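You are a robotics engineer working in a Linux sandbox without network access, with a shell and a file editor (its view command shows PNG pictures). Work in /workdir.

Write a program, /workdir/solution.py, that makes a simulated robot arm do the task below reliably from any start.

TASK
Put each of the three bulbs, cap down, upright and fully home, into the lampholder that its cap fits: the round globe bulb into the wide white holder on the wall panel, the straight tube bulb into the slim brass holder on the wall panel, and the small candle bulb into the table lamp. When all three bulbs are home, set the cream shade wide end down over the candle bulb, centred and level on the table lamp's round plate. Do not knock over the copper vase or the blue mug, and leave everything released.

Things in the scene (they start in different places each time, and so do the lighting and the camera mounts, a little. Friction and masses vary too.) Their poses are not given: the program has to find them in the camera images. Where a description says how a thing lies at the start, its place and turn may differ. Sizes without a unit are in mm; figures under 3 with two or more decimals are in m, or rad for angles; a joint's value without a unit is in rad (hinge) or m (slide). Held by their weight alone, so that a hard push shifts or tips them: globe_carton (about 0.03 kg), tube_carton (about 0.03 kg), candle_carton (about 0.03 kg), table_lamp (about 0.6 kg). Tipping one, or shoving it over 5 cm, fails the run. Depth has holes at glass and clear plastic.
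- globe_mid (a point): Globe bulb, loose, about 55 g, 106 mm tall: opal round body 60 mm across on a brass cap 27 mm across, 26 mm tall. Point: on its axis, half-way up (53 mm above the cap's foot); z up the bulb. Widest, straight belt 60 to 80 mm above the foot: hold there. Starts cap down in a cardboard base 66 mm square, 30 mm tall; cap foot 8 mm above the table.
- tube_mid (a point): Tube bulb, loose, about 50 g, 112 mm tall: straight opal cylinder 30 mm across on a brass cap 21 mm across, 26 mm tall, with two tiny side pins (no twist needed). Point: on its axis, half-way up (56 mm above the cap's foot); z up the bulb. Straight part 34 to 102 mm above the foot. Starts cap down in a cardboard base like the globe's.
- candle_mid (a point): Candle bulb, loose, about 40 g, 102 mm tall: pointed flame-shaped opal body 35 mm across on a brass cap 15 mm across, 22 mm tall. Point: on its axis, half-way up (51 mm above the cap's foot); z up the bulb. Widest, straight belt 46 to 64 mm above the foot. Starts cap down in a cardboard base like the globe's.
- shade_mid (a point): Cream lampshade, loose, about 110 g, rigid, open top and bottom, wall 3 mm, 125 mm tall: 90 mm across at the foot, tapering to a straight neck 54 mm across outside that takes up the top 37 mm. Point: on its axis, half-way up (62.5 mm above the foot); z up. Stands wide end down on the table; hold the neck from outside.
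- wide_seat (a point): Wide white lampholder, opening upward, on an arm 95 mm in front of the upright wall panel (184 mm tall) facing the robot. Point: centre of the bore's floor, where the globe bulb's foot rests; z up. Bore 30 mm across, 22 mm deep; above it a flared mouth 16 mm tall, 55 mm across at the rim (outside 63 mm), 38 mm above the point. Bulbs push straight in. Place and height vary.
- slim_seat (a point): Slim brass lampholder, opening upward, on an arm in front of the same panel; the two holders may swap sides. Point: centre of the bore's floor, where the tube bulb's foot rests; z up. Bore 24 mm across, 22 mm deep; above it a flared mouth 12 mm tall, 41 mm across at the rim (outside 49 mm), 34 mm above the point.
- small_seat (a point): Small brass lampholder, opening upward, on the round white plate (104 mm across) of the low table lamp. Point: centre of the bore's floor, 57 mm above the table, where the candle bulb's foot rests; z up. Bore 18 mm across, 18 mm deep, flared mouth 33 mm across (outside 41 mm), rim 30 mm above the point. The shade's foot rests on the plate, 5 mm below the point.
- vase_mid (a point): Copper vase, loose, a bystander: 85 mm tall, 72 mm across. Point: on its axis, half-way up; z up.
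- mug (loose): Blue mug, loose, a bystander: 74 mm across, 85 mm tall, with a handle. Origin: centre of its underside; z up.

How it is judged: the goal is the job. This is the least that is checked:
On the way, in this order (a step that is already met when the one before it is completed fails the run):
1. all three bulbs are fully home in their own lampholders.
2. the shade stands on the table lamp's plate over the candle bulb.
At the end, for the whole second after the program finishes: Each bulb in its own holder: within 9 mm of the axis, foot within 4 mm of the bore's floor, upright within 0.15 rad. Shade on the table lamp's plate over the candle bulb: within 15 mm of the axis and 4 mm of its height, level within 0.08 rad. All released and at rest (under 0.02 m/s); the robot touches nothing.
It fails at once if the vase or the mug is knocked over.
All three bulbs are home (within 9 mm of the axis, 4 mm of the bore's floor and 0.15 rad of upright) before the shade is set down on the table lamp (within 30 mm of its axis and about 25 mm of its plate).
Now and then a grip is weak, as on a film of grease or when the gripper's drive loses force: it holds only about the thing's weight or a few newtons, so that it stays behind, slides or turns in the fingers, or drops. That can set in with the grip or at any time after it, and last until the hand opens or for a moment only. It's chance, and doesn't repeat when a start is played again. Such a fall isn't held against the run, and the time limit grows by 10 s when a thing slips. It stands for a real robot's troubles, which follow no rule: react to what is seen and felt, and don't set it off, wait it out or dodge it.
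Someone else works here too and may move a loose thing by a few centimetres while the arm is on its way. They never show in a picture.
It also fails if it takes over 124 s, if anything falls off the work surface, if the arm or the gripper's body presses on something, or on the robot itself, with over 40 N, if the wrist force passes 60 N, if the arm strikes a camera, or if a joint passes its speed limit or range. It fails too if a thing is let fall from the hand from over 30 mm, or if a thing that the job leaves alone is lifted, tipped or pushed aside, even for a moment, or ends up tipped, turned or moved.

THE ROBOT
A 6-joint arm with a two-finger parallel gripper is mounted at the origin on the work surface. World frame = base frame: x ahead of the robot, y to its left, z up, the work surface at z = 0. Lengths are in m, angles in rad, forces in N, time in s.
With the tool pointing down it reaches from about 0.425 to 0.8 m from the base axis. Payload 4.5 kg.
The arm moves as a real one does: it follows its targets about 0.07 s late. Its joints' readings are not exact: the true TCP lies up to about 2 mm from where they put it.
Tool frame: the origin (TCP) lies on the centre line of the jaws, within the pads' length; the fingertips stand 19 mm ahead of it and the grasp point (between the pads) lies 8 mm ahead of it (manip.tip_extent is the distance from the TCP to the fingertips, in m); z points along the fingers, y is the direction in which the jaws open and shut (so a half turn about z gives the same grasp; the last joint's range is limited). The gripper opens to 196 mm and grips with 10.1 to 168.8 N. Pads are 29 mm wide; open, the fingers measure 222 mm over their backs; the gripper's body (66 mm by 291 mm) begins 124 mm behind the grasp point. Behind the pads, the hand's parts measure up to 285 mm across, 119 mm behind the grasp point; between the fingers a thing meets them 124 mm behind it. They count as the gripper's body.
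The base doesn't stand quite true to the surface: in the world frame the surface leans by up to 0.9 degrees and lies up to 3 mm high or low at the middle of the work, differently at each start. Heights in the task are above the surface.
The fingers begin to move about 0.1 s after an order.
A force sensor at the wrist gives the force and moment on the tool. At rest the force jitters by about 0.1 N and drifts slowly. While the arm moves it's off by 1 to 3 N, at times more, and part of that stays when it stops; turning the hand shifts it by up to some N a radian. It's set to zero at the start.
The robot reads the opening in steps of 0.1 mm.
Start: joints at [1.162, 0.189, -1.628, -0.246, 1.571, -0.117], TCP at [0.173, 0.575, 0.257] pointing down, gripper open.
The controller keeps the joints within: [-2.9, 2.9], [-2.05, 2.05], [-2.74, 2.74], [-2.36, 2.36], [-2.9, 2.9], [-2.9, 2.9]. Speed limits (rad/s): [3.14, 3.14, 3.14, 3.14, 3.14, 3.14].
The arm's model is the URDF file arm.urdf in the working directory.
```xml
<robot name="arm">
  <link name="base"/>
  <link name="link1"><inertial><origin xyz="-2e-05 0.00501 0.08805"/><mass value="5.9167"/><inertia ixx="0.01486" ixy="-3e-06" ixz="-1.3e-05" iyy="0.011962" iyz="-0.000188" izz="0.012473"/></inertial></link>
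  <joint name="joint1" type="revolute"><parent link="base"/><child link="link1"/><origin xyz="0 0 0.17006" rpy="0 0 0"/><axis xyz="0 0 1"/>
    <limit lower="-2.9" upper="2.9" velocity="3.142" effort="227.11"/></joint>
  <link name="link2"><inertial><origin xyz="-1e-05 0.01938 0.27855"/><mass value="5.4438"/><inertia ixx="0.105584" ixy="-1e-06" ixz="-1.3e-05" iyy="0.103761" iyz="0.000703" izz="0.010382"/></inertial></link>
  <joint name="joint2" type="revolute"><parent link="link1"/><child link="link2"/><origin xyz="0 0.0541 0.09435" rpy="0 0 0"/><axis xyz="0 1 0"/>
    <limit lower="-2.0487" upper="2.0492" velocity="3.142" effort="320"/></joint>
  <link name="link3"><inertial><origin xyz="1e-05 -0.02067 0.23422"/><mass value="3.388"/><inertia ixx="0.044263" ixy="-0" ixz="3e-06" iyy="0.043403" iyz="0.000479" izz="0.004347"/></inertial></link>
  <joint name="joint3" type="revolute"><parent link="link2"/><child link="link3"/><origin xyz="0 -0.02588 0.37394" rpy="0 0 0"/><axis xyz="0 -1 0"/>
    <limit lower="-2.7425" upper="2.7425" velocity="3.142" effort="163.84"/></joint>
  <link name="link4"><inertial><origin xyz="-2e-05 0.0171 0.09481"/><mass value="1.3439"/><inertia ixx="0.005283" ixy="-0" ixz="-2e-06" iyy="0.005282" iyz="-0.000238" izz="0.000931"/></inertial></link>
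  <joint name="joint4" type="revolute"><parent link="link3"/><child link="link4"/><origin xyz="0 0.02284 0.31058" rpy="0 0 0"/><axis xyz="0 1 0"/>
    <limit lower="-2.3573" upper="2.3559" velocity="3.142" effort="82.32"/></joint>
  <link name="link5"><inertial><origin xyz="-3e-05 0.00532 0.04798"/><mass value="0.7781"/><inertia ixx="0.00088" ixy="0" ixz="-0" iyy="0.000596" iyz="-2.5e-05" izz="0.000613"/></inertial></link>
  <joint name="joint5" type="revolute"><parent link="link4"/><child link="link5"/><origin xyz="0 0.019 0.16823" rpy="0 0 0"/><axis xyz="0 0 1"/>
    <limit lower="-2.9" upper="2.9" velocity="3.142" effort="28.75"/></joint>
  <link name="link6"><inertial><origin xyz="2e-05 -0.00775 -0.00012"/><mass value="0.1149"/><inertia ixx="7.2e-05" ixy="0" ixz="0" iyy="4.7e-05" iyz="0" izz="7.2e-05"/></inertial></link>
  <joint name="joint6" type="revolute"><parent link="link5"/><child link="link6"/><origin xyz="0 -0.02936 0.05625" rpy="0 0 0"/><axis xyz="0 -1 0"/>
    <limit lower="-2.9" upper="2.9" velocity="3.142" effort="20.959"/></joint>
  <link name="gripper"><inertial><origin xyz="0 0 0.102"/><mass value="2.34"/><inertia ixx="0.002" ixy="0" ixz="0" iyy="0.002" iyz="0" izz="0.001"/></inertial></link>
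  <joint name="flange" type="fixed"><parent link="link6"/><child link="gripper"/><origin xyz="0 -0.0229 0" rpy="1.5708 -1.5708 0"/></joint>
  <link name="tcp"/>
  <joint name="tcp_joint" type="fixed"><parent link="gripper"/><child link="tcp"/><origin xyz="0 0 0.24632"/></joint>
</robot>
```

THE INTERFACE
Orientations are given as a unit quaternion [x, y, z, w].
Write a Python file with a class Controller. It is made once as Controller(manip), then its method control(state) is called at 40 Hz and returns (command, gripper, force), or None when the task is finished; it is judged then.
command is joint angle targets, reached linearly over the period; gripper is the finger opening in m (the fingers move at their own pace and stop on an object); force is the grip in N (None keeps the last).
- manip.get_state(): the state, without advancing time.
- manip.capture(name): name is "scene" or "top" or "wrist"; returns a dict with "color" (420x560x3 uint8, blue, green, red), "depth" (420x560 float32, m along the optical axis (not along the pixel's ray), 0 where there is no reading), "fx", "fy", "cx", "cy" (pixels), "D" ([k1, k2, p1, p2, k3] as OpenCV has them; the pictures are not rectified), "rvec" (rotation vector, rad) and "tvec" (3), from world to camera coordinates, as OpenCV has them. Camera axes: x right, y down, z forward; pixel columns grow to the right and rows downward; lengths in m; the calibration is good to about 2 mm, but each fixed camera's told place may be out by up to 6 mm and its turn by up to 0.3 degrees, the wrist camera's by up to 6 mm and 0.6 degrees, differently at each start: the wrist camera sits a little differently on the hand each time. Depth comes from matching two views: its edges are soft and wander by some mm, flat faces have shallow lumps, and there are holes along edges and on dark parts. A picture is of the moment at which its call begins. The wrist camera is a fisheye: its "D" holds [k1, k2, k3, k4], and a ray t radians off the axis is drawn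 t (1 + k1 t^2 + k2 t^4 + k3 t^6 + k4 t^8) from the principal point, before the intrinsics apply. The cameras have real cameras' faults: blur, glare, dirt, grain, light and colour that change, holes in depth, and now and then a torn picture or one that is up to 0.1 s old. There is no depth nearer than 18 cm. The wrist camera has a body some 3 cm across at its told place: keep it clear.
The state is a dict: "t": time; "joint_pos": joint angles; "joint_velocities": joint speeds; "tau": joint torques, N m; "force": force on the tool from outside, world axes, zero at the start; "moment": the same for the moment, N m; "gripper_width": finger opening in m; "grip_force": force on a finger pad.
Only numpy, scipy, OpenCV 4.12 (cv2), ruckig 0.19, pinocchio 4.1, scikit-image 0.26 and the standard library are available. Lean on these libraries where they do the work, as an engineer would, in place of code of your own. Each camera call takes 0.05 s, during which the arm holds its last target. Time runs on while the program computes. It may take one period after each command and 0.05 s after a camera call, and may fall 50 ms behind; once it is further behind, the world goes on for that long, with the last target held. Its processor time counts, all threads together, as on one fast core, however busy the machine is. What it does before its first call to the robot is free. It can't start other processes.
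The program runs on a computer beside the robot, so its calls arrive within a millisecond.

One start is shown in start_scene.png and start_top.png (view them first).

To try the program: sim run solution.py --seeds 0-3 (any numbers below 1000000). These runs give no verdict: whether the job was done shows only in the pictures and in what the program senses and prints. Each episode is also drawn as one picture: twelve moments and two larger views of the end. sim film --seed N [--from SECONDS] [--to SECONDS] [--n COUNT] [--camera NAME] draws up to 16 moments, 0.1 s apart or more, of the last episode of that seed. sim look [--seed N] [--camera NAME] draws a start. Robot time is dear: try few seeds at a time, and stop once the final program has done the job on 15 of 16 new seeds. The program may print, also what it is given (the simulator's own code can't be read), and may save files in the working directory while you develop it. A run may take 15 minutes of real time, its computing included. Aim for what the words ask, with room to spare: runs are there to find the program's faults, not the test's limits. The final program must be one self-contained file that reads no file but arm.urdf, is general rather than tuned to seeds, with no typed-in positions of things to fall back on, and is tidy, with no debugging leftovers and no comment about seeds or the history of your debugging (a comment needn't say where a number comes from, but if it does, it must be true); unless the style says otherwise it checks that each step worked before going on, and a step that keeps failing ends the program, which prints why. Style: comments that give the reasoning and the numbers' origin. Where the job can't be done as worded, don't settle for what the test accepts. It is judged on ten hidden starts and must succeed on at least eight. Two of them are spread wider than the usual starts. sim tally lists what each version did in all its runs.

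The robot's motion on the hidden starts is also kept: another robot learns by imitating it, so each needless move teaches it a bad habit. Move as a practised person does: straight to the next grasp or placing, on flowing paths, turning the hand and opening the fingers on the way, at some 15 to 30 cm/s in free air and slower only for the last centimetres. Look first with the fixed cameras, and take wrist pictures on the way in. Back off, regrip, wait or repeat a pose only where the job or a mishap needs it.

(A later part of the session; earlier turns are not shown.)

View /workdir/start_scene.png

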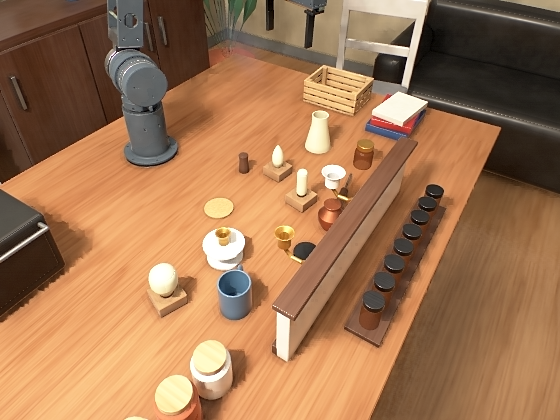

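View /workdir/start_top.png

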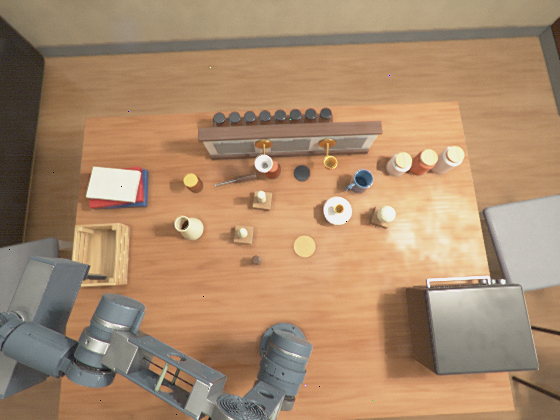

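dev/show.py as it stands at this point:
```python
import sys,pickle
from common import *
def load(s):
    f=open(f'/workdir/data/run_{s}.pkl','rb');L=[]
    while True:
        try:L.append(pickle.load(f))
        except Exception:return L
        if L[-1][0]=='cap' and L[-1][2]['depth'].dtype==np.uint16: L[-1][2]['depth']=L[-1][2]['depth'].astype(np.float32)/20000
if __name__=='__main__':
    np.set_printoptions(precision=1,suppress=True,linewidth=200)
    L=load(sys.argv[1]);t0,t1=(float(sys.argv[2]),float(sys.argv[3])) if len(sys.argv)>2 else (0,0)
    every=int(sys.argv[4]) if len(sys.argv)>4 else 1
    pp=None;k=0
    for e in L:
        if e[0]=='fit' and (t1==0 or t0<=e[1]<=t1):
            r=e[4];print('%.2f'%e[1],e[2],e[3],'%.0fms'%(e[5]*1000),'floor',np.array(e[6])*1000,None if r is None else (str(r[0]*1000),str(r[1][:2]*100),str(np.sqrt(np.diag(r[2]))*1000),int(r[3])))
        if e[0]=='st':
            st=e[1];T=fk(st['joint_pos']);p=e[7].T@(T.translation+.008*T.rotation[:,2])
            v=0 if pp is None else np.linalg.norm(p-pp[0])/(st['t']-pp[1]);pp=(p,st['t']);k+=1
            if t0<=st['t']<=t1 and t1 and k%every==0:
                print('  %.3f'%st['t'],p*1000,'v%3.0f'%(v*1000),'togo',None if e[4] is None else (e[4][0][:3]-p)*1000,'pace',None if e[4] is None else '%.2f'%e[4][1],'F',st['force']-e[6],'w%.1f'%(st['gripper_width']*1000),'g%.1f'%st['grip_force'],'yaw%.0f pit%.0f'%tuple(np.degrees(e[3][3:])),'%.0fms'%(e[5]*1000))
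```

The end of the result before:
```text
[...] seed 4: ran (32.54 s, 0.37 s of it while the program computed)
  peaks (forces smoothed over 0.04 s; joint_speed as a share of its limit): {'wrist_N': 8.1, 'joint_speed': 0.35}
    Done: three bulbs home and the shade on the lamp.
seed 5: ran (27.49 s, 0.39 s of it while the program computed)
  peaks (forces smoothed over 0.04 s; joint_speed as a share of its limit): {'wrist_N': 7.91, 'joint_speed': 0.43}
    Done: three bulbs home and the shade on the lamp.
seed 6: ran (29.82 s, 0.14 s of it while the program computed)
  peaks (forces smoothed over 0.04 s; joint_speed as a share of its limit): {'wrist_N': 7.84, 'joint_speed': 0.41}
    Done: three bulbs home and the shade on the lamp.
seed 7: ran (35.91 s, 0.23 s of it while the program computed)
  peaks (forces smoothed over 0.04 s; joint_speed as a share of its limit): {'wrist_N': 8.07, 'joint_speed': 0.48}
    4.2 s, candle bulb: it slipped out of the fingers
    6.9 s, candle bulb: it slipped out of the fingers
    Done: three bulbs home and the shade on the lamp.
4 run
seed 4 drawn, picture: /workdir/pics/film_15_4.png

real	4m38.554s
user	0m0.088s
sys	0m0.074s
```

```bash
cd /workdir/dev; python3 show.py 7 2.9 10 2 | cut -c1-150; python3 show.py 4 29.6 30.6 3
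```

View /workdir/pics/film_15_7.png

```text
  2.908 [403.  200.  130.4] v130 togo [ -1.2   0.7 -67.4] pace 1.00 F [-1.1 -1.1 -0.9] w69.0 g0.0 yaw10 pit0 0ms
  2.958 [403.  200.  123.9] v130 togo [ -1.2   0.7 -60.9] pace 1.00 F [-0.1 -1.9 -0.6] w69.0 g0.0 yaw10 pit0 0ms
  3.008 [403.1 200.  117.4] v130 togo [ -1.3   0.7 -54.4] pace 1.00 F [-0.2 -2.4 -0.2] w69.0 g0.0 yaw10 pit0 0ms
  3.058 [403.1 200.  110.9] v130 togo [ -1.3   0.6 -47.9] pace 1.00 F [ 0.7 -1.2 -0.7] w69.0 g0.0 yaw10 pit0 0ms
  3.108 [403.1 200.  104.4] v130 togo [ -1.3   0.6 -41.4] pace 1.00 F [ 1.  -2.7 -0.5] w69.0 g0.0 yaw10 pit0 0ms
  3.158 [403.2 200.   97.9] v130 togo [ -1.4   0.6 -34.9] pace 1.00 F [ 0.2 -1.8 -0.7] w69.0 g0.0 yaw10 pit0 0ms
  3.208 [403.2 200.   91.4] v128 togo [ -1.4   0.6 -28.5] pace 1.00 F [ 0.8 -2.5 -0.4] w69.0 g0.0 yaw10 pit0 0ms
  3.258 [403.2 200.   85.3] v121 togo [ -1.3   0.6 -22.3] pace 1.00 F [ 0.4 -3.1 -0.8] w69.0 g0.0 yaw10 pit0 0ms
  3.308 [403.1 200.   79.7] v108 togo [ -1.3   0.7 -16.7] pace 1.00 F [ 0.1 -1.7 -0.9] w69.0 g0.0 yaw10 pit0 1ms
  3.358 [403.1 200.   74.9] v 92 togo [ -1.2   0.7 -11.9] pace 1.00 F [-0.  -1.3 -0.3] w69.0 g0.0 yaw10 pit0 0ms
  3.408 [403. 200.  71.] v 73 togo [-1.2  0.7 -8. ] pace 1.00 F [-0.9 -1.2 -0. ] w69.0 g0.0 yaw10 pit0 0ms
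  3.458 [403.  200.   68.1] v 54 togo [-1.2  0.7 -5.1] pace 1.00 F [-0.5 -0.9 -0.6] w69.0 g0.0 yaw10 pit0 0ms
  3.508 [402.9 200.   66. ] v 38 togo [-1.1  0.6 -3. ] pace 1.00 F [-0.  -1.4 -0.4] w67.3 g0.0 yaw10 pit0 0ms
  3.558 [402.7 200.1  64.7] v 23 togo [-0.9  0.5 -1.7] pace 1.00 F [-0.4 -0.  -0.7] w60.0 g0.0 yaw10 pit0 0ms
  3.608 [402.6 200.3  64. ] v 12 togo [-0.8  0.4 -1.1] pace 1.00 F [-0.7 -1.1 -0.6] w50.2 g0.0 yaw10 pit0 0ms
  3.658 [402.5 200.4  63.8] v  5 togo [-0.7  0.3 -0.8] pace 1.00 F [-0.4 -0.9 -0.2] w39.6 g0.0 yaw10 pit0 0ms
  3.708 [402.5 200.5  63.7] v  2 togo [   6.3 -399.3   48.5] pace 1.00 F [-0.2 -1.6  1.1] w34.4 g22.0 yaw10 pit0 0ms
  3.758 [402.5 200.5  63.7] v  1 togo [   6.3 -399.3   48.5] pace 1.00 F [-0.7 -1.6  1.1] w34.4 g22.0 yaw10 pit0 0ms
  3.808 [402.4 200.6  63.7] v  1 togo [   6.3 -399.4   48.5] pace 1.00 F [-0.3 -1.6  1.5] w34.4 g22.0 yaw10 pit0 0ms
  3.858 [402.  200.5  63.7] v 13 togo [   6.7 -399.3   48.5] pace 1.00 F [-0.3 -1.1 -0.1] w34.4 g22.4 yaw10 pit0 0ms
  3.908 [401.1 200.4  64.4] v 24 togo [   7.6 -399.2   47.8] pace 1.00 F [-1.2 -1.9 -1.4] w34.6 g3.7 yaw10 pit0 0ms
  3.958 [400.8 200.3  66.4] v 50 togo [   7.9 -399.1   45.8] pace 1.00 F [-0.5 -2.3 -1.6] w34.7 g1.5 yaw10 pit0 0ms
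  4.008 [400.9 200.3  70. ] v 79 togo [   7.9 -399.2   42.2] pace 1.00 F [ 0.5 -0.9 -1.6] w34.6 g1.3 yaw10 pit0 0ms
  4.058 [400.9 200.4  75.1] v108 togo [   7.9 -399.2   37.1] pace 1.00 F [ 1.1 -0.1 -2.7] w34.6 g1.3 yaw10 pit0 0ms
  4.108 [400.8 200.3  81.5] v137 togo [   7.9 -399.2   30.7] pace 1.00 F [-0.8 -2.  -2.3] w33.4 g0.3 yaw10 pit0 0ms
  4.158 [400.9 199.5  89.4] v164 togo [   7.9 -398.3   22.8] pace 0.78 F [-1.3 -0.5 -1.5] w28.8 g1.4 yaw10 pit0 16ms
  4.258 [401.7 194.8 106.5] v148 togo [   7.  -393.6    5.7] pace 0.33 F [ 0.   1.4 -2.4] w15.6 g0.7 yaw10 pit0 0ms
  4.308 [401.8 191.  113.5] v150 togo [   7.  -389.8   -1.3] pace 0.00 F [-0.5 -2.9  4. ] w8.2 g0.5 yaw10 pit0 1ms
  4.358 [402.1 188.9 117.4] v 68 togo [ -0.3  11.8 -54.5] pace 1.00 F [ 0.2 -2.1  3.1] w2.8 g0.0 yaw10 pit0 0ms
  4.408 [402.1 188.1 118.3] v 15 togo [ -0.3  12.5 -55.4] pace 1.00 F [ 0.3 -1.7  0.9] w1.0 g0.0 yaw10 pit0 0ms
  4.458 [401.7 187.8 118.3] v 11 togo [  0.1  12.9 -55.4] pace 1.00 F [ 0.6 -0.7 -1.1] w0.4 g0.0 yaw10 pit0 0ms
  4.508 [401.3 187.5 119. ] v 21 togo [  0.5  13.1 -56.1] pace 1.00 F [-0.1 -0.8 -1.8] w5.2 g0.0 yaw10 pit0 0ms
4.61 track ['candle bulb'] 8ms floor [0.1] ('[401.8 201.9   7.7]', '[ 0. -0.]', '[0.4 0.4 0.4]', 175)
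  4.558 [401.1 187.4 121.1] v 51 togo [  0.7  13.8 -58.2] pace 1.00 F [ 0.1 -0.8 -2. ] w14.2 g0.0 yaw8 pit0 51ms
  4.658 [401.6 187.6 129.3] v 79 togo [  0.2  13.6 -66.4] pace 1.00 F [-0.3 -0.9 -4.1] w35.3 g0.0 yaw7 pit0 0ms
  4.708 [401.5 187.9 134.9] v121 togo [  0.3  13.4 -72. ] pace 1.00 F [ 0.5 -2.4  0. ] w46.3 g0.0 yaw5 pit0 1ms
  4.758 [401.7 188.8 141.5] v135 togo [  0.1  12.5 -78.6] pace 1.00 F [-0.7 -0.5 -0.5] w57.4 g0.0 yaw3 pit0 0ms
  4.808 [401.9 189.8 148.2] v135 togo [ -0.1  11.4 -85.3] pace 1.00 F [-0.9  0.1  1.5] w65.0 g0.0 yaw-0 pit0 1ms
  4.858 [402.  191.  154.6] v129 togo [ -0.2  10.3 -91.7] pace 1.00 F [-0.9 -1.2 -1.1] w67.6 g0.0 yaw-3 pit0 0ms
  4.908 [402.1 192.3 160.4] v115 togo [ -0.3   8.9 -97.5] pace 1.00 F [-0.7 -2.   0.3] w68.5 g0.0 yaw-7 pit0 0ms
5.01 track ['candle bulb'] 16ms floor [0.1] ('[402.  199.8   7.5]', '[0. 0.]', '[0.4 0.4 0.4]', 235)
  4.958 [402.1 193.8 165.3] v 98 togo [  -0.1    6.5 -102.6] pace 1.00 F [-0.4 -1.3  1.6] w68.8 g0.0 yaw-13 pit0 52ms
  5.058 [402.2 196.6 172.3] v 48 togo [  -0.3    3.7 -109.5] pace 1.00 F [-1.  -1.3 -0.5] w69.0 g0.0 yaw-15 pit0 0ms
  5.108 [402.1 197.7 174. ] v 37 togo [  -0.1    2.6 -111.3] pace 1.00 F [-0.1 -0.4  0.9] w69.0 g0.0 yaw-17 pit0 0ms
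  5.158 [402.1 198.4 174.7] v 14 togo [  -0.2    1.9 -111.9] pace 1.00 F [ 0.  -1.9  0.4] w69.0 g0.0 yaw-18 pit0 0ms
  5.208 [402.3 199.1 174.2] v 21 togo [  -0.3    1.3 -111.4] pace 1.00 F [ 0.  -1.9  1.1] w69.0 g0.0 yaw-19 pit0 0ms
5.31 track ['candle bulb'] 8ms floor [0.1] ('[403.  199.6   7.5]', '[0. 0.]', '[0.4 0.4 0.4]', 218)
  5.258 [402.6 199.7 172.1] v 52 togo [  -0.1    0.2 -109.4] pace 1.00 F [-0.2 -1.6  3.8] w69.0 g0.0 yaw-20 pit0 26ms
  5.358 [402.4 200.2 163.4] v 85 togo [   0.1   -0.4 -100.7] pace 1.00 F [-0.6 -2.7  2.1] w69.0 g0.0 yaw-20 pit0 0ms
  5.408 [402.8 200.4 157.3] v130 togo [ -0.3  -0.5 -94.6] pace 1.00 F [ 0.4 -1.7  0.6] w69.0 g0.0 yaw-20 pit0 0ms
  5.458 [402.9 200.3 150.5] v138 togo [ -0.3  -0.4 -87.8] pace 1.00 F [ 0.6 -0.6 -0.1] w69.0 g0.0 yaw-20 pit0 0ms
  5.508 [402.8 200.2 143.7] v134 togo [ -0.2  -0.3 -81. ] pace 1.00 F [-1.  -0.4  1.4] w69.0 g0.0 yaw-20 pit0 0ms
  5.558 [402.8 200.1 137.1] v131 togo [ -0.3  -0.3 -74.4] pace 1.00 F [-0.9 -1.1 -0.9] w69.0 g0.0 yaw-20 pit0 0ms
  5.608 [402.9 200.1 130.6] v130 togo [ -0.3  -0.2 -67.9] pace 1.00 F [-0.  -1.4 -1.9] w69.0 g0.0 yaw-20 pit0 1ms
  5.658 [402.9 200.  124.1] v130 togo [ -0.4  -0.2 -61.4] pace 1.00 F [-0.4 -1.9 -1.3] w69.0 g0.0 yaw-20 pit0 1ms
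  5.708 [403.  200.  117.6] v130 togo [ -0.4  -0.1 -54.9] pace 1.00 F [-0.3 -2.1 -0.7] w69.0 g0.0 yaw-20 pit0 1ms
  5.758 [403.  199.9 111.1] v130 togo [ -0.5  -0.1 -48.4] pace 1.00 F [-1.3 -1.6  0.3] w69.0 g0.0 yaw-20 pit0 0ms
  5.808 [403.  199.9 104.6] v130 togo [ -0.5  -0.  -41.9] pace 1.00 F [-1.4 -2.   0.2] w69.0 g0.0 yaw-20 pit0 0ms
  5.858 [403.1 199.9  98. ] v130 togo [ -0.5  -0.  -35.4] pace 1.00 F [-1.5 -1.   1.7] w69.0 g0.0 yaw-20 pit0 0ms
  5.908 [403.1 199.9  91.6] v129 togo [ -0.5  -0.  -28.9] pace 1.00 F [-1.  -1.4 -0.5] w69.0 g0.0 yaw-20 pit0 0ms
  5.958 [403.  199.9  85.4] v123 togo [ -0.5  -0.  -22.7] pace 1.00 F [-1.7 -2.1 -1. ] w69.0 g0.0 yaw-20 pit0 1ms
  6.008 [403.  199.9  79.6] v111 togo [ -0.4   0.  -16.9] pace 1.00 F [-0.2 -1.2  0.2] w69.0 g0.0 yaw-20 pit0 0ms
  6.058 [402.9 199.9  74.6] v 96 togo [ -0.3   0.  -11.9] pace 1.00 F [-0.8 -0.8 -1.9] w69.0 g0.0 yaw-20 pit0 0ms
  6.108 [402.9 199.8  70.6] v 77 togo [-0.3  0.1 -7.9] pace 1.00 F [-0.4 -2.1 -1.2] w69.0 g0.0 yaw-20 pit0 0ms
  6.158 [402.8 199.8  67.4] v 58 togo [-0.3  0.1 -4.7] pace 1.00 F [-0.2 -1.1 -0.9] w69.0 g0.0 yaw-20 pit0 0ms
  6.208 [402.8 199.8  65.3] v 39 togo [-0.3  0.1 -2.6] pace 1.00 F [-0.7 -0.7 -0.8] w69.0 g0.0 yaw-20 pit0 0ms
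  6.258 [402.8 199.8  63.9] v 23 togo [-0.3  0.1 -1.2] pace 1.00 F [-0.5 -1.1 -0.1] w64.2 g0.0 yaw-20 pit0 0ms
  6.308 [402.8 199.8  63.3] v 10 togo [-0.3  0.  -0.6] pace 1.00 F [-0.8 -1.5 -0. ] w55.3 g0.0 yaw-20 pit0 0ms
  6.358 [402.8 199.9  63.1] v  2 togo [-0.3  0.  -0.4] pace 1.00 F [-0.8 -1.3  0.4] w45.0 g0.0 yaw-20 pit0 0ms
  6.408 [402.9 199.9  63.1] v  1 togo [   5.9 -398.7   49.1] pace 1.00 F [-0.7 -1.1  0.4] w34.4 g22.6 yaw-20 pit0 8ms
  6.458 [402.8 199.9  63.1] v  1 togo [   5.9 -398.8   49.1] pace 1.00 F [-0.8 -1.5  0.5] w34.4 g22.0 yaw-20 pit0 0ms
  6.508 [402.8 199.9  63.1] v  0 togo [   5.9 -398.8   49.1] pace 1.00 F [-0.7 -1.4  0.7] w34.4 g22.0 yaw-20 pit0 0ms
  6.558 [402.7 199.9  63.1] v  6 togo [   6.1 -398.7   49.1] pace 1.00 F [-0.1 -0.9  0.8] w34.4 g22.0 yaw-20 pit0 0ms
  6.608 [402.  199.7  63.4] v 18 togo [   6.7 -398.5   48.7] pace 1.00 F [-0.1 -1.9 -0.3] w34.4 g22.0 yaw-20 pit0 1ms
  6.658 [401.6 199.6  64.9] v 37 togo [   7.1 -398.4   47.3] pace 1.00 F [ 0.1 -1.6 -0.5] w34.9 g3.6 yaw-20 pit0 0ms
  6.708 [401.6 199.6  67.8] v 66 togo [   7.1 -398.4   44.3] pace 1.00 F [-0.5 -1.3 -2.1] w34.6 g1.3 yaw-20 pit0 0ms
  6.758 [401.7 199.7  72.1] v 93 togo [   7.1 -398.5   40. ] pace 1.00 F [-0.3 -2.9 -1.7] w34.6 g1.5 yaw-20 pit0 0ms
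  6.808 [401.6 199.7  77.9] v123 togo [   7.1 -398.5   34.2] pace 1.00 F [-0.7 -1.9 -0.9] w34.4 g1.4 yaw-20 pit0 0ms
  6.858 [401.7 199.3  85.1] v152 togo [   7.1 -398.1   27. ] pace 1.00 F [ 0.6 -1.2 -0.1] w31.1 g0.8 yaw-20 pit0 0ms
  6.958 [402.5 195.4 103.1] v191 togo [   6.2 -394.2    9. ] pace 0.55 F [-1.1  1.4  4.8] w18.5 g1.9 yaw-19 pit0 0ms
  7.008 [402.6 191.9 110.4] v172 togo [   6.1 -390.7    1.8] pace 0.10 F [-1.  -2.1  2.9] w11.5 g1.6 yaw-19 pit0 0ms
  7.058 [402.9 188.9 116.2] v112 togo [ -0.3  11.  -53.5] pace 1.00 F [-2.1 -3.5  4.8] w4.6 g0.0 yaw-19 pit0 19ms
7.13 track ['candle bulb'] 4ms floor [0.1] ('[402.6 194.6   7.6]', '[ 0. -0.]', '[0.5 0.7 0.4]', 58)
  7.158 [402.8 187.1 118.6] v 18 togo [ -0.3  12.7 -56. ] pace 1.00 F [-0.4 -1.4  0.3] w0.6 g0.1 yaw-19 pit0 0ms
  7.208 [402.3 186.9 118.7] v 13 togo [  0.2  13.  -56.1] pace 1.00 F [-0.7 -1.7 -1. ] w0.4 g0.0 yaw-19 pit0 0ms
  7.258 [402.  186.7 120.1] v 36 togo [  0.6  13.2 -57.4] pace 1.00 F [-0.4 -1.5 -1.4] w2.1 g0.0 yaw-19 pit0 0ms
  7.308 [401.9 186.7 123.2] v 73 togo [  0.6  13.2 -60.6] pace 1.00 F [-0.1 -1.2 -1. ] w9.4 g0.0 yaw-19 pit0 0ms
  7.358 [402.  187.  128.3] v110 togo [  0.5  12.9 -65.6] pace 1.00 F [ 0.6 -1.  -2.2] w19.2 g0.0 yaw-20 pit0 0ms
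7.43 track ['candle bulb'] 12ms floor [0.1] ('[404.7 205.4   7.5]', '[0. 0.]', '[0.5 0.4 0.4]', 141)
  7.458 [402.8 189.3 143.6] v164 togo [  1.9  16.  -81. ] pace 1.00 F [ 0.8 -2.1  1.8] w40.8 g0.0 yaw-20 pit0 0ms
  7.508 [402.7 190.9 150.6] v155 togo [  2.1  14.5 -88. ] pace 1.00 F [-2.1 -3.  -0.8] w51.9 g0.0 yaw-20 pit0 0ms
  7.558 [403.  193.3 158.1] v157 togo [  1.8  12.  -95.5] pace 1.00 F [-0.1 -2.1  2.2] w62.1 g0.0 yaw-20 pit0 0ms
  7.608 [403.8 196.6 164. ] v126 togo [   0.9    8.7 -101.4] pace 1.00 F [-0.2 -1.   3.1] w66.6 g0.0 yaw-20 pit0 0ms
  7.658 [404.6 200.1 167.1] v 86 togo [   0.2    5.2 -104.5] pace 1.00 F [-0.1  0.3  2.5] w68.1 g0.0 yaw-20 pit0 0ms
7.73 track ['candle bulb'] 12ms floor [0.1] ('[401.7 199.9   7.3]', '[0. 0.]', '[0.4 0.4 0.4]', 241)
  7.758 [405.2 204.5 164.6] v 55 togo [  -3.5   -4.6 -102.1] pace 1.00 F [-0.9 -0.8  0.5] w68.8 g0.0 yaw-20 pit0 1ms
  7.808 [405.4 205.1 160.4] v101 togo [ -3.7  -5.2 -98. ] pace 1.00 F [0.8 0.1 2.8] w69.0 g0.0 yaw-20 pit0 0ms
  7.858 [404.9 205.  154. ] v135 togo [ -3.3  -5.1 -91.6] pace 1.00 F [0.8 0.5 1.1] w69.0 g0.0 yaw-20 pit0 0ms
  7.908 [403.8 203.8 147.1] v143 togo [ -2.1  -4.  -84.6] pace 0.78 F [-0.6 -0.2 -0.3] w69.0 g0.0 yaw-20 pit0 0ms
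  7.958 [402.7 202.2 140.5] v135 togo [ -1.   -2.3 -78. ] pace 0.44 F [-0.2 -2.3 -0.5] w69.0 g0.0 yaw-20 pit0 0ms
8.06 track ['candle bulb'] 24ms floor [0.1] ('[402.1 199.5   7.2]', '[0. 0.]', '[0.4 0.4 0.4]', 289)
  8.008 [401.6 200.8 135.1] v103 togo [  0.3  -1.2 -72.7] pace 0.10 F [-1.6 -3.  -1.5] w69.0 g0.0 yaw-20 pit0 63ms
  8.108 [401.  200.  131.2] v 10 togo [  0.9  -0.4 -68.8] pace 0.30 F [-0.9 -1.4 -0.9] w69.0 g0.0 yaw-20 pit0 1ms
  8.158 [401.7 200.1 130.8] v 18 togo [  0.3  -0.4 -68.4] pace 0.50 F [-0.7 -1.3  0.6] w69.0 g0.0 yaw-20 pit0 0ms
  8.208 [402.3 200.  129.3] v 39 togo [ -0.3  -0.4 -66.9] pace 0.70 F [-0.5 -1.4  1.3] w69.0 g0.0 yaw-20 pit0 1ms
  8.258 [402.5 200.  126.2] v 69 togo [ -0.5  -0.4 -63.8] pace 0.90 F [-0.2 -2.4  2. ] w69.0 g0.0 yaw-20 pit0 0ms
  8.308 [402.5 199.9 121.7] v 97 togo [ -0.6  -0.3 -59.3] pace 1.00 F [-0.6 -1.7  1. ] w69.0 g0.0 yaw-20 pit0 0ms
  8.358 [402.5 199.9 116. ] v120 togo [ -0.6  -0.3 -53.6] pace 1.00 F [ 0.9 -1.9 -1.3] w69.0 g0.0 yaw-20 pit0 2ms
  8.408 [402.4 199.8 109.5] v131 togo [ -0.5  -0.2 -47.1] pace 1.00 F [-1.8 -0.3 -0.2] w69.0 g0.0 yaw-20 pit0 0ms
  8.458 [402.3 199.7 102.9] v132 togo [ -0.4  -0.1 -40.5] pace 1.00 F [-0.1 -0.5 -0.6] w69.0 g0.0 yaw-20 pit0 0ms
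  8.508 [402.3 199.6  96.3] v131 togo [ -0.3  -0.  -33.9] pace 1.00 F [-0.8 -1.   0.4] w69.0 g0.0 yaw-20 pit0 0ms
  8.558 [402.3 199.6  89.9] v129 togo [ -0.3   0.1 -27.5] pace 1.00 F [ 0.2 -0.3 -0.8] w69.0 g0.0 yaw-20 pit0 0ms
  8.608 [402.2 199.5  83.7] v121 togo [ -0.3   0.1 -21.3] pace 1.00 F [-0.6 -1.   0. ] w69.0 g0.0 yaw-20 pit0 0ms
  8.658 [402.2 199.4  78.1] v109 togo [ -0.2   0.2 -15.7] pace 1.00 F [ 0.3 -0.9 -0.8] w69.0 g0.0 yaw-20 pit0 0ms
  8.708 [402.1 199.3  73.2] v 93 togo [ -0.2   0.3 -10.8] pace 1.00 F [ 0.6 -1.9 -2.2] w69.0 g0.0 yaw-20 pit0 0ms
  8.758 [402.1 199.3  69.3] v 74 togo [-0.1  0.3 -6.9] pace 1.00 F [-0.6 -2.2 -0.5] w69.0 g0.0 yaw-20 pit0 1ms
  8.808 [402.  199.3  66.3] v 55 togo [-0.1  0.4 -3.9] pace 1.00 F [-0.6 -1.2 -0.8] w69.0 g0.0 yaw-20 pit0 0ms
  8.858 [402.1 199.2  64.3] v 36 togo [-0.1  0.4 -1.9] pace 1.00 F [-0.2 -1.3 -1. ] w67.3 g0.0 yaw-20 pit0 0ms
  8.908 [402.1 199.2  63.1] v 19 togo [-0.1  0.4 -0.7] pace 1.00 F [-0.2 -1.6 -0.7] w60.0 g0.0 yaw-20 pit0 0ms
  8.958 [402.1 199.3  62.6] v  7 togo [-0.2  0.3 -0.2] pace 1.00 F [-0.1 -1.2 -0.4] w50.2 g0.0 yaw-20 pit0 0ms
  9.008 [402.2 199.4  62.5] v  2 togo [-0.2  0.3 -0.1] pace 1.00 F [-0.3 -1.1 -0.1] w39.6 g0.0 yaw-20 pit0 0ms
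  9.058 [402.2 199.4  62.6] v  2 togo [   6.5 -398.2   49.5] pace 1.00 F [-0.4 -1.2 -0.3] w34.3 g22.0 yaw-20 pit0 16ms
  9.108 [402.2 199.5  62.6] v  1 togo [   6.5 -398.3   49.5] pace 1.00 F [-0.4 -0.9 -0.5] w34.3 g22.0 yaw-20 pit0 0ms
  9.158 [402.2 199.5  62.6] v  1 togo [   6.5 -398.3   49.5] pace 1.00 F [-0.2 -1.1 -0.4] w34.3 g22.0 yaw-20 pit0 0ms
  9.208 [402.  199.5  62.6] v  7 togo [   6.7 -398.3   49.5] pace 1.00 F [ 0.2 -0.9 -1.2] w34.3 g22.0 yaw-20 pit0 0ms
  9.258 [401.4 199.3  63. ] v 18 togo [   7.3 -398.1   49.1] pace 1.00 F [-0.6 -1.4 -2.8] w34.3 g22.0 yaw-20 pit0 0ms
  9.308 [401.1 199.2  64.6] v 39 togo [   7.7 -398.    47.5] pace 1.00 F [-0.6 -1.5 -2.4] w34.3 g22.0 yaw-20 pit0 0ms
  9.358 [401.1 199.2  67.5] v 66 togo [   7.7 -398.1   44.6] pace 1.00 F [-0.7 -1.4 -1.9] w34.3 g22.0 yaw-20 pit0 1ms
  9.408 [401.1 199.3  71.9] v 93 togo [   7.6 -398.1   40.3] pace 1.00 F [-1.1 -0.9 -1.9] w34.3 g22.0 yaw-20 pit0 0ms
  9.458 [401.1 199.3  77.6] v123 togo [   7.7 -398.2   34.5] pace 1.00 F [-1.3 -1.7 -3. ] w34.3 g22.0 yaw-20 pit0 0ms
  9.508 [401.  199.   84.8] v151 togo [   7.7 -397.8   27.3] pace 1.00 F [-0.1 -1.  -1.4] w34.3 g22.0 yaw-20 pit0 0ms
9.58 check_grip ['candle bulb'] 12ms floor [0.1] ('[ -1.    0.1 -56. ]', '[1.9 0. ]', '[0.5 0.4 1.1]', 387)
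9.58 track ['table lamp'] 0ms floor [0.1] None
  9.608 [401.7 195.3 102.7] v189 togo [   7.  -394.2    9.6] pace 1.00 F [-0.5  4.5  2. ] w34.3 g22.0 yaw-19 pit0 0ms
  9.658 [401.5 191.2 110.7] v204 togo [   7.2 -390.1    1.6] pace 1.00 F [-1.3  1.8 -1.3] w34.3 g22.0 yaw-19 pit0 0ms
  9.708 [401.6 184.9 120.2] v232 togo [   7.1 -383.7   -7.9] pace 1.00 F [-1.2  1.3 -0.4] w34.3 g22.0 yaw-18 pit0 1ms
  9.758 [402.4 177.1 129.3] v242 togo [   6.3 -376.   -17. ] pace 1.00 F [-0.2 -0.1 -1. ] w34.3 g22.0 yaw-18 pit0 0ms
  9.808 [403.5 168.  137.7] v252 togo [   5.2 -366.8  -25.4] pace 1.00 F [-1.2 -1.4 -0.5] w34.3 g22.0 yaw-17 pit0 0ms
  9.858 [404.9 157.7 145.3] v260 togo [   3.8 -356.5  -33. ] pace 1.00 F [0.2 1.2 0.2] w34.3 g22.0 yaw-17 pit0 1ms
  9.908 [406.7 146.6 152.4] v266 togo [   2.  -345.5  -40.1] pace 1.00 F [ 0.5 -1.7 -0.1] w34.3 g22.0 yaw-16 pit0 0ms
  9.958 [408.9 135.4 159.3] v268 togo [  -0.1 -334.2  -47. ] pace 1.00 F [-0.4 -2.7  0.7] w34.3 g22.0 yaw-16 pit0 0ms
  29.642 [505.  365.3 172.1] v 30 togo [ 0.  -0.  -4.6] pace 1.00 F [ 0.5 -0.3 -2.3] w53.9 g22.0 yaw0 pit0 0ms
  29.717 [505.1 365.3 170.3] v 21 togo [ 0.  -0.  -2.8] pace 1.00 F [ 0.3 -0.7 -1.8] w53.9 g22.0 yaw0 pit0 0ms
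  29.792 [505.1 365.3 169. ] v 16 togo [-0.  -0.  -1.4] pace 1.00 F [ 0.7 -0.7 -1.4] w53.9 g22.0 yaw0 pit0 0ms
  29.867 [505.1 365.3 167.9] v 15 togo [-0.  -0.1 -0.3] pace 1.00 F [ 0.4 -0.4 -0.7] w53.9 g22.0 yaw0 pit0 0ms
  29.942 [505.2 365.3 166.7] v 16 togo [-0.1 -0.1  0.9] pace 1.00 F [ 0.4 -0.7 -1.3] w53.9 g22.0 yaw0 pit0 0ms
  30.017 [505.2 365.3 165.6] v 12 togo None pace None F [ 0.5 -1.1  2.1] w53.9 g22.0 yaw0 pit0 0ms
  30.092 [505.5 365.3 165.5] v  1 togo None pace None F [ 0.1 -1.1  1.5] w53.9 g22.0 yaw0 pit0 0ms
  30.167 [505.4 365.3 165.4] v  6 togo None pace None F [ 0.3 -0.5 -0.2] w55.6 g0.0 yaw0 pit0 0ms
30.29 confirm ['shade'] 12ms floor [7.6] ('[506.9 365.8  49.9]', '[-1.  -0.1]', '[0.3 0.4 0.5]', 622)
  30.242 [505.1 365.1 165.2] v  3 togo [-0.   0.1 80.4] pace 1.00 F [0.2 0.  0. ] w67.6 g0.0 yaw0 pit0 49ms
  30.367 [505.  365.  165.1] v  1 togo [ 0.1  0.2 80.5] pace 1.00 F [ 0.1  0.3 -0.3] w77.3 g0.0 yaw0 pit0 0ms
  30.442 [504.8 364.9 165.1] v  5 togo [ 0.3  0.3 80.5] pace 1.00 F [ 0.5 -0.2 -1.2] w77.8 g0.0 yaw0 pit0 1ms
  30.517 [504.6 364.8 166.8] v 37 togo [ 0.5  0.4 78.8] pace 1.00 F [-0.1 -0.4 -0.9] w77.9 g0.0 yaw0 pit0 0ms
  30.592 [504.6 364.9 171.7] v 80 togo [ 0.5  0.4 73.9] pace 1.00 F [ 0.4 -0.5 -0.3] w77.9 g0.0 yaw0 pit0 2ms
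```

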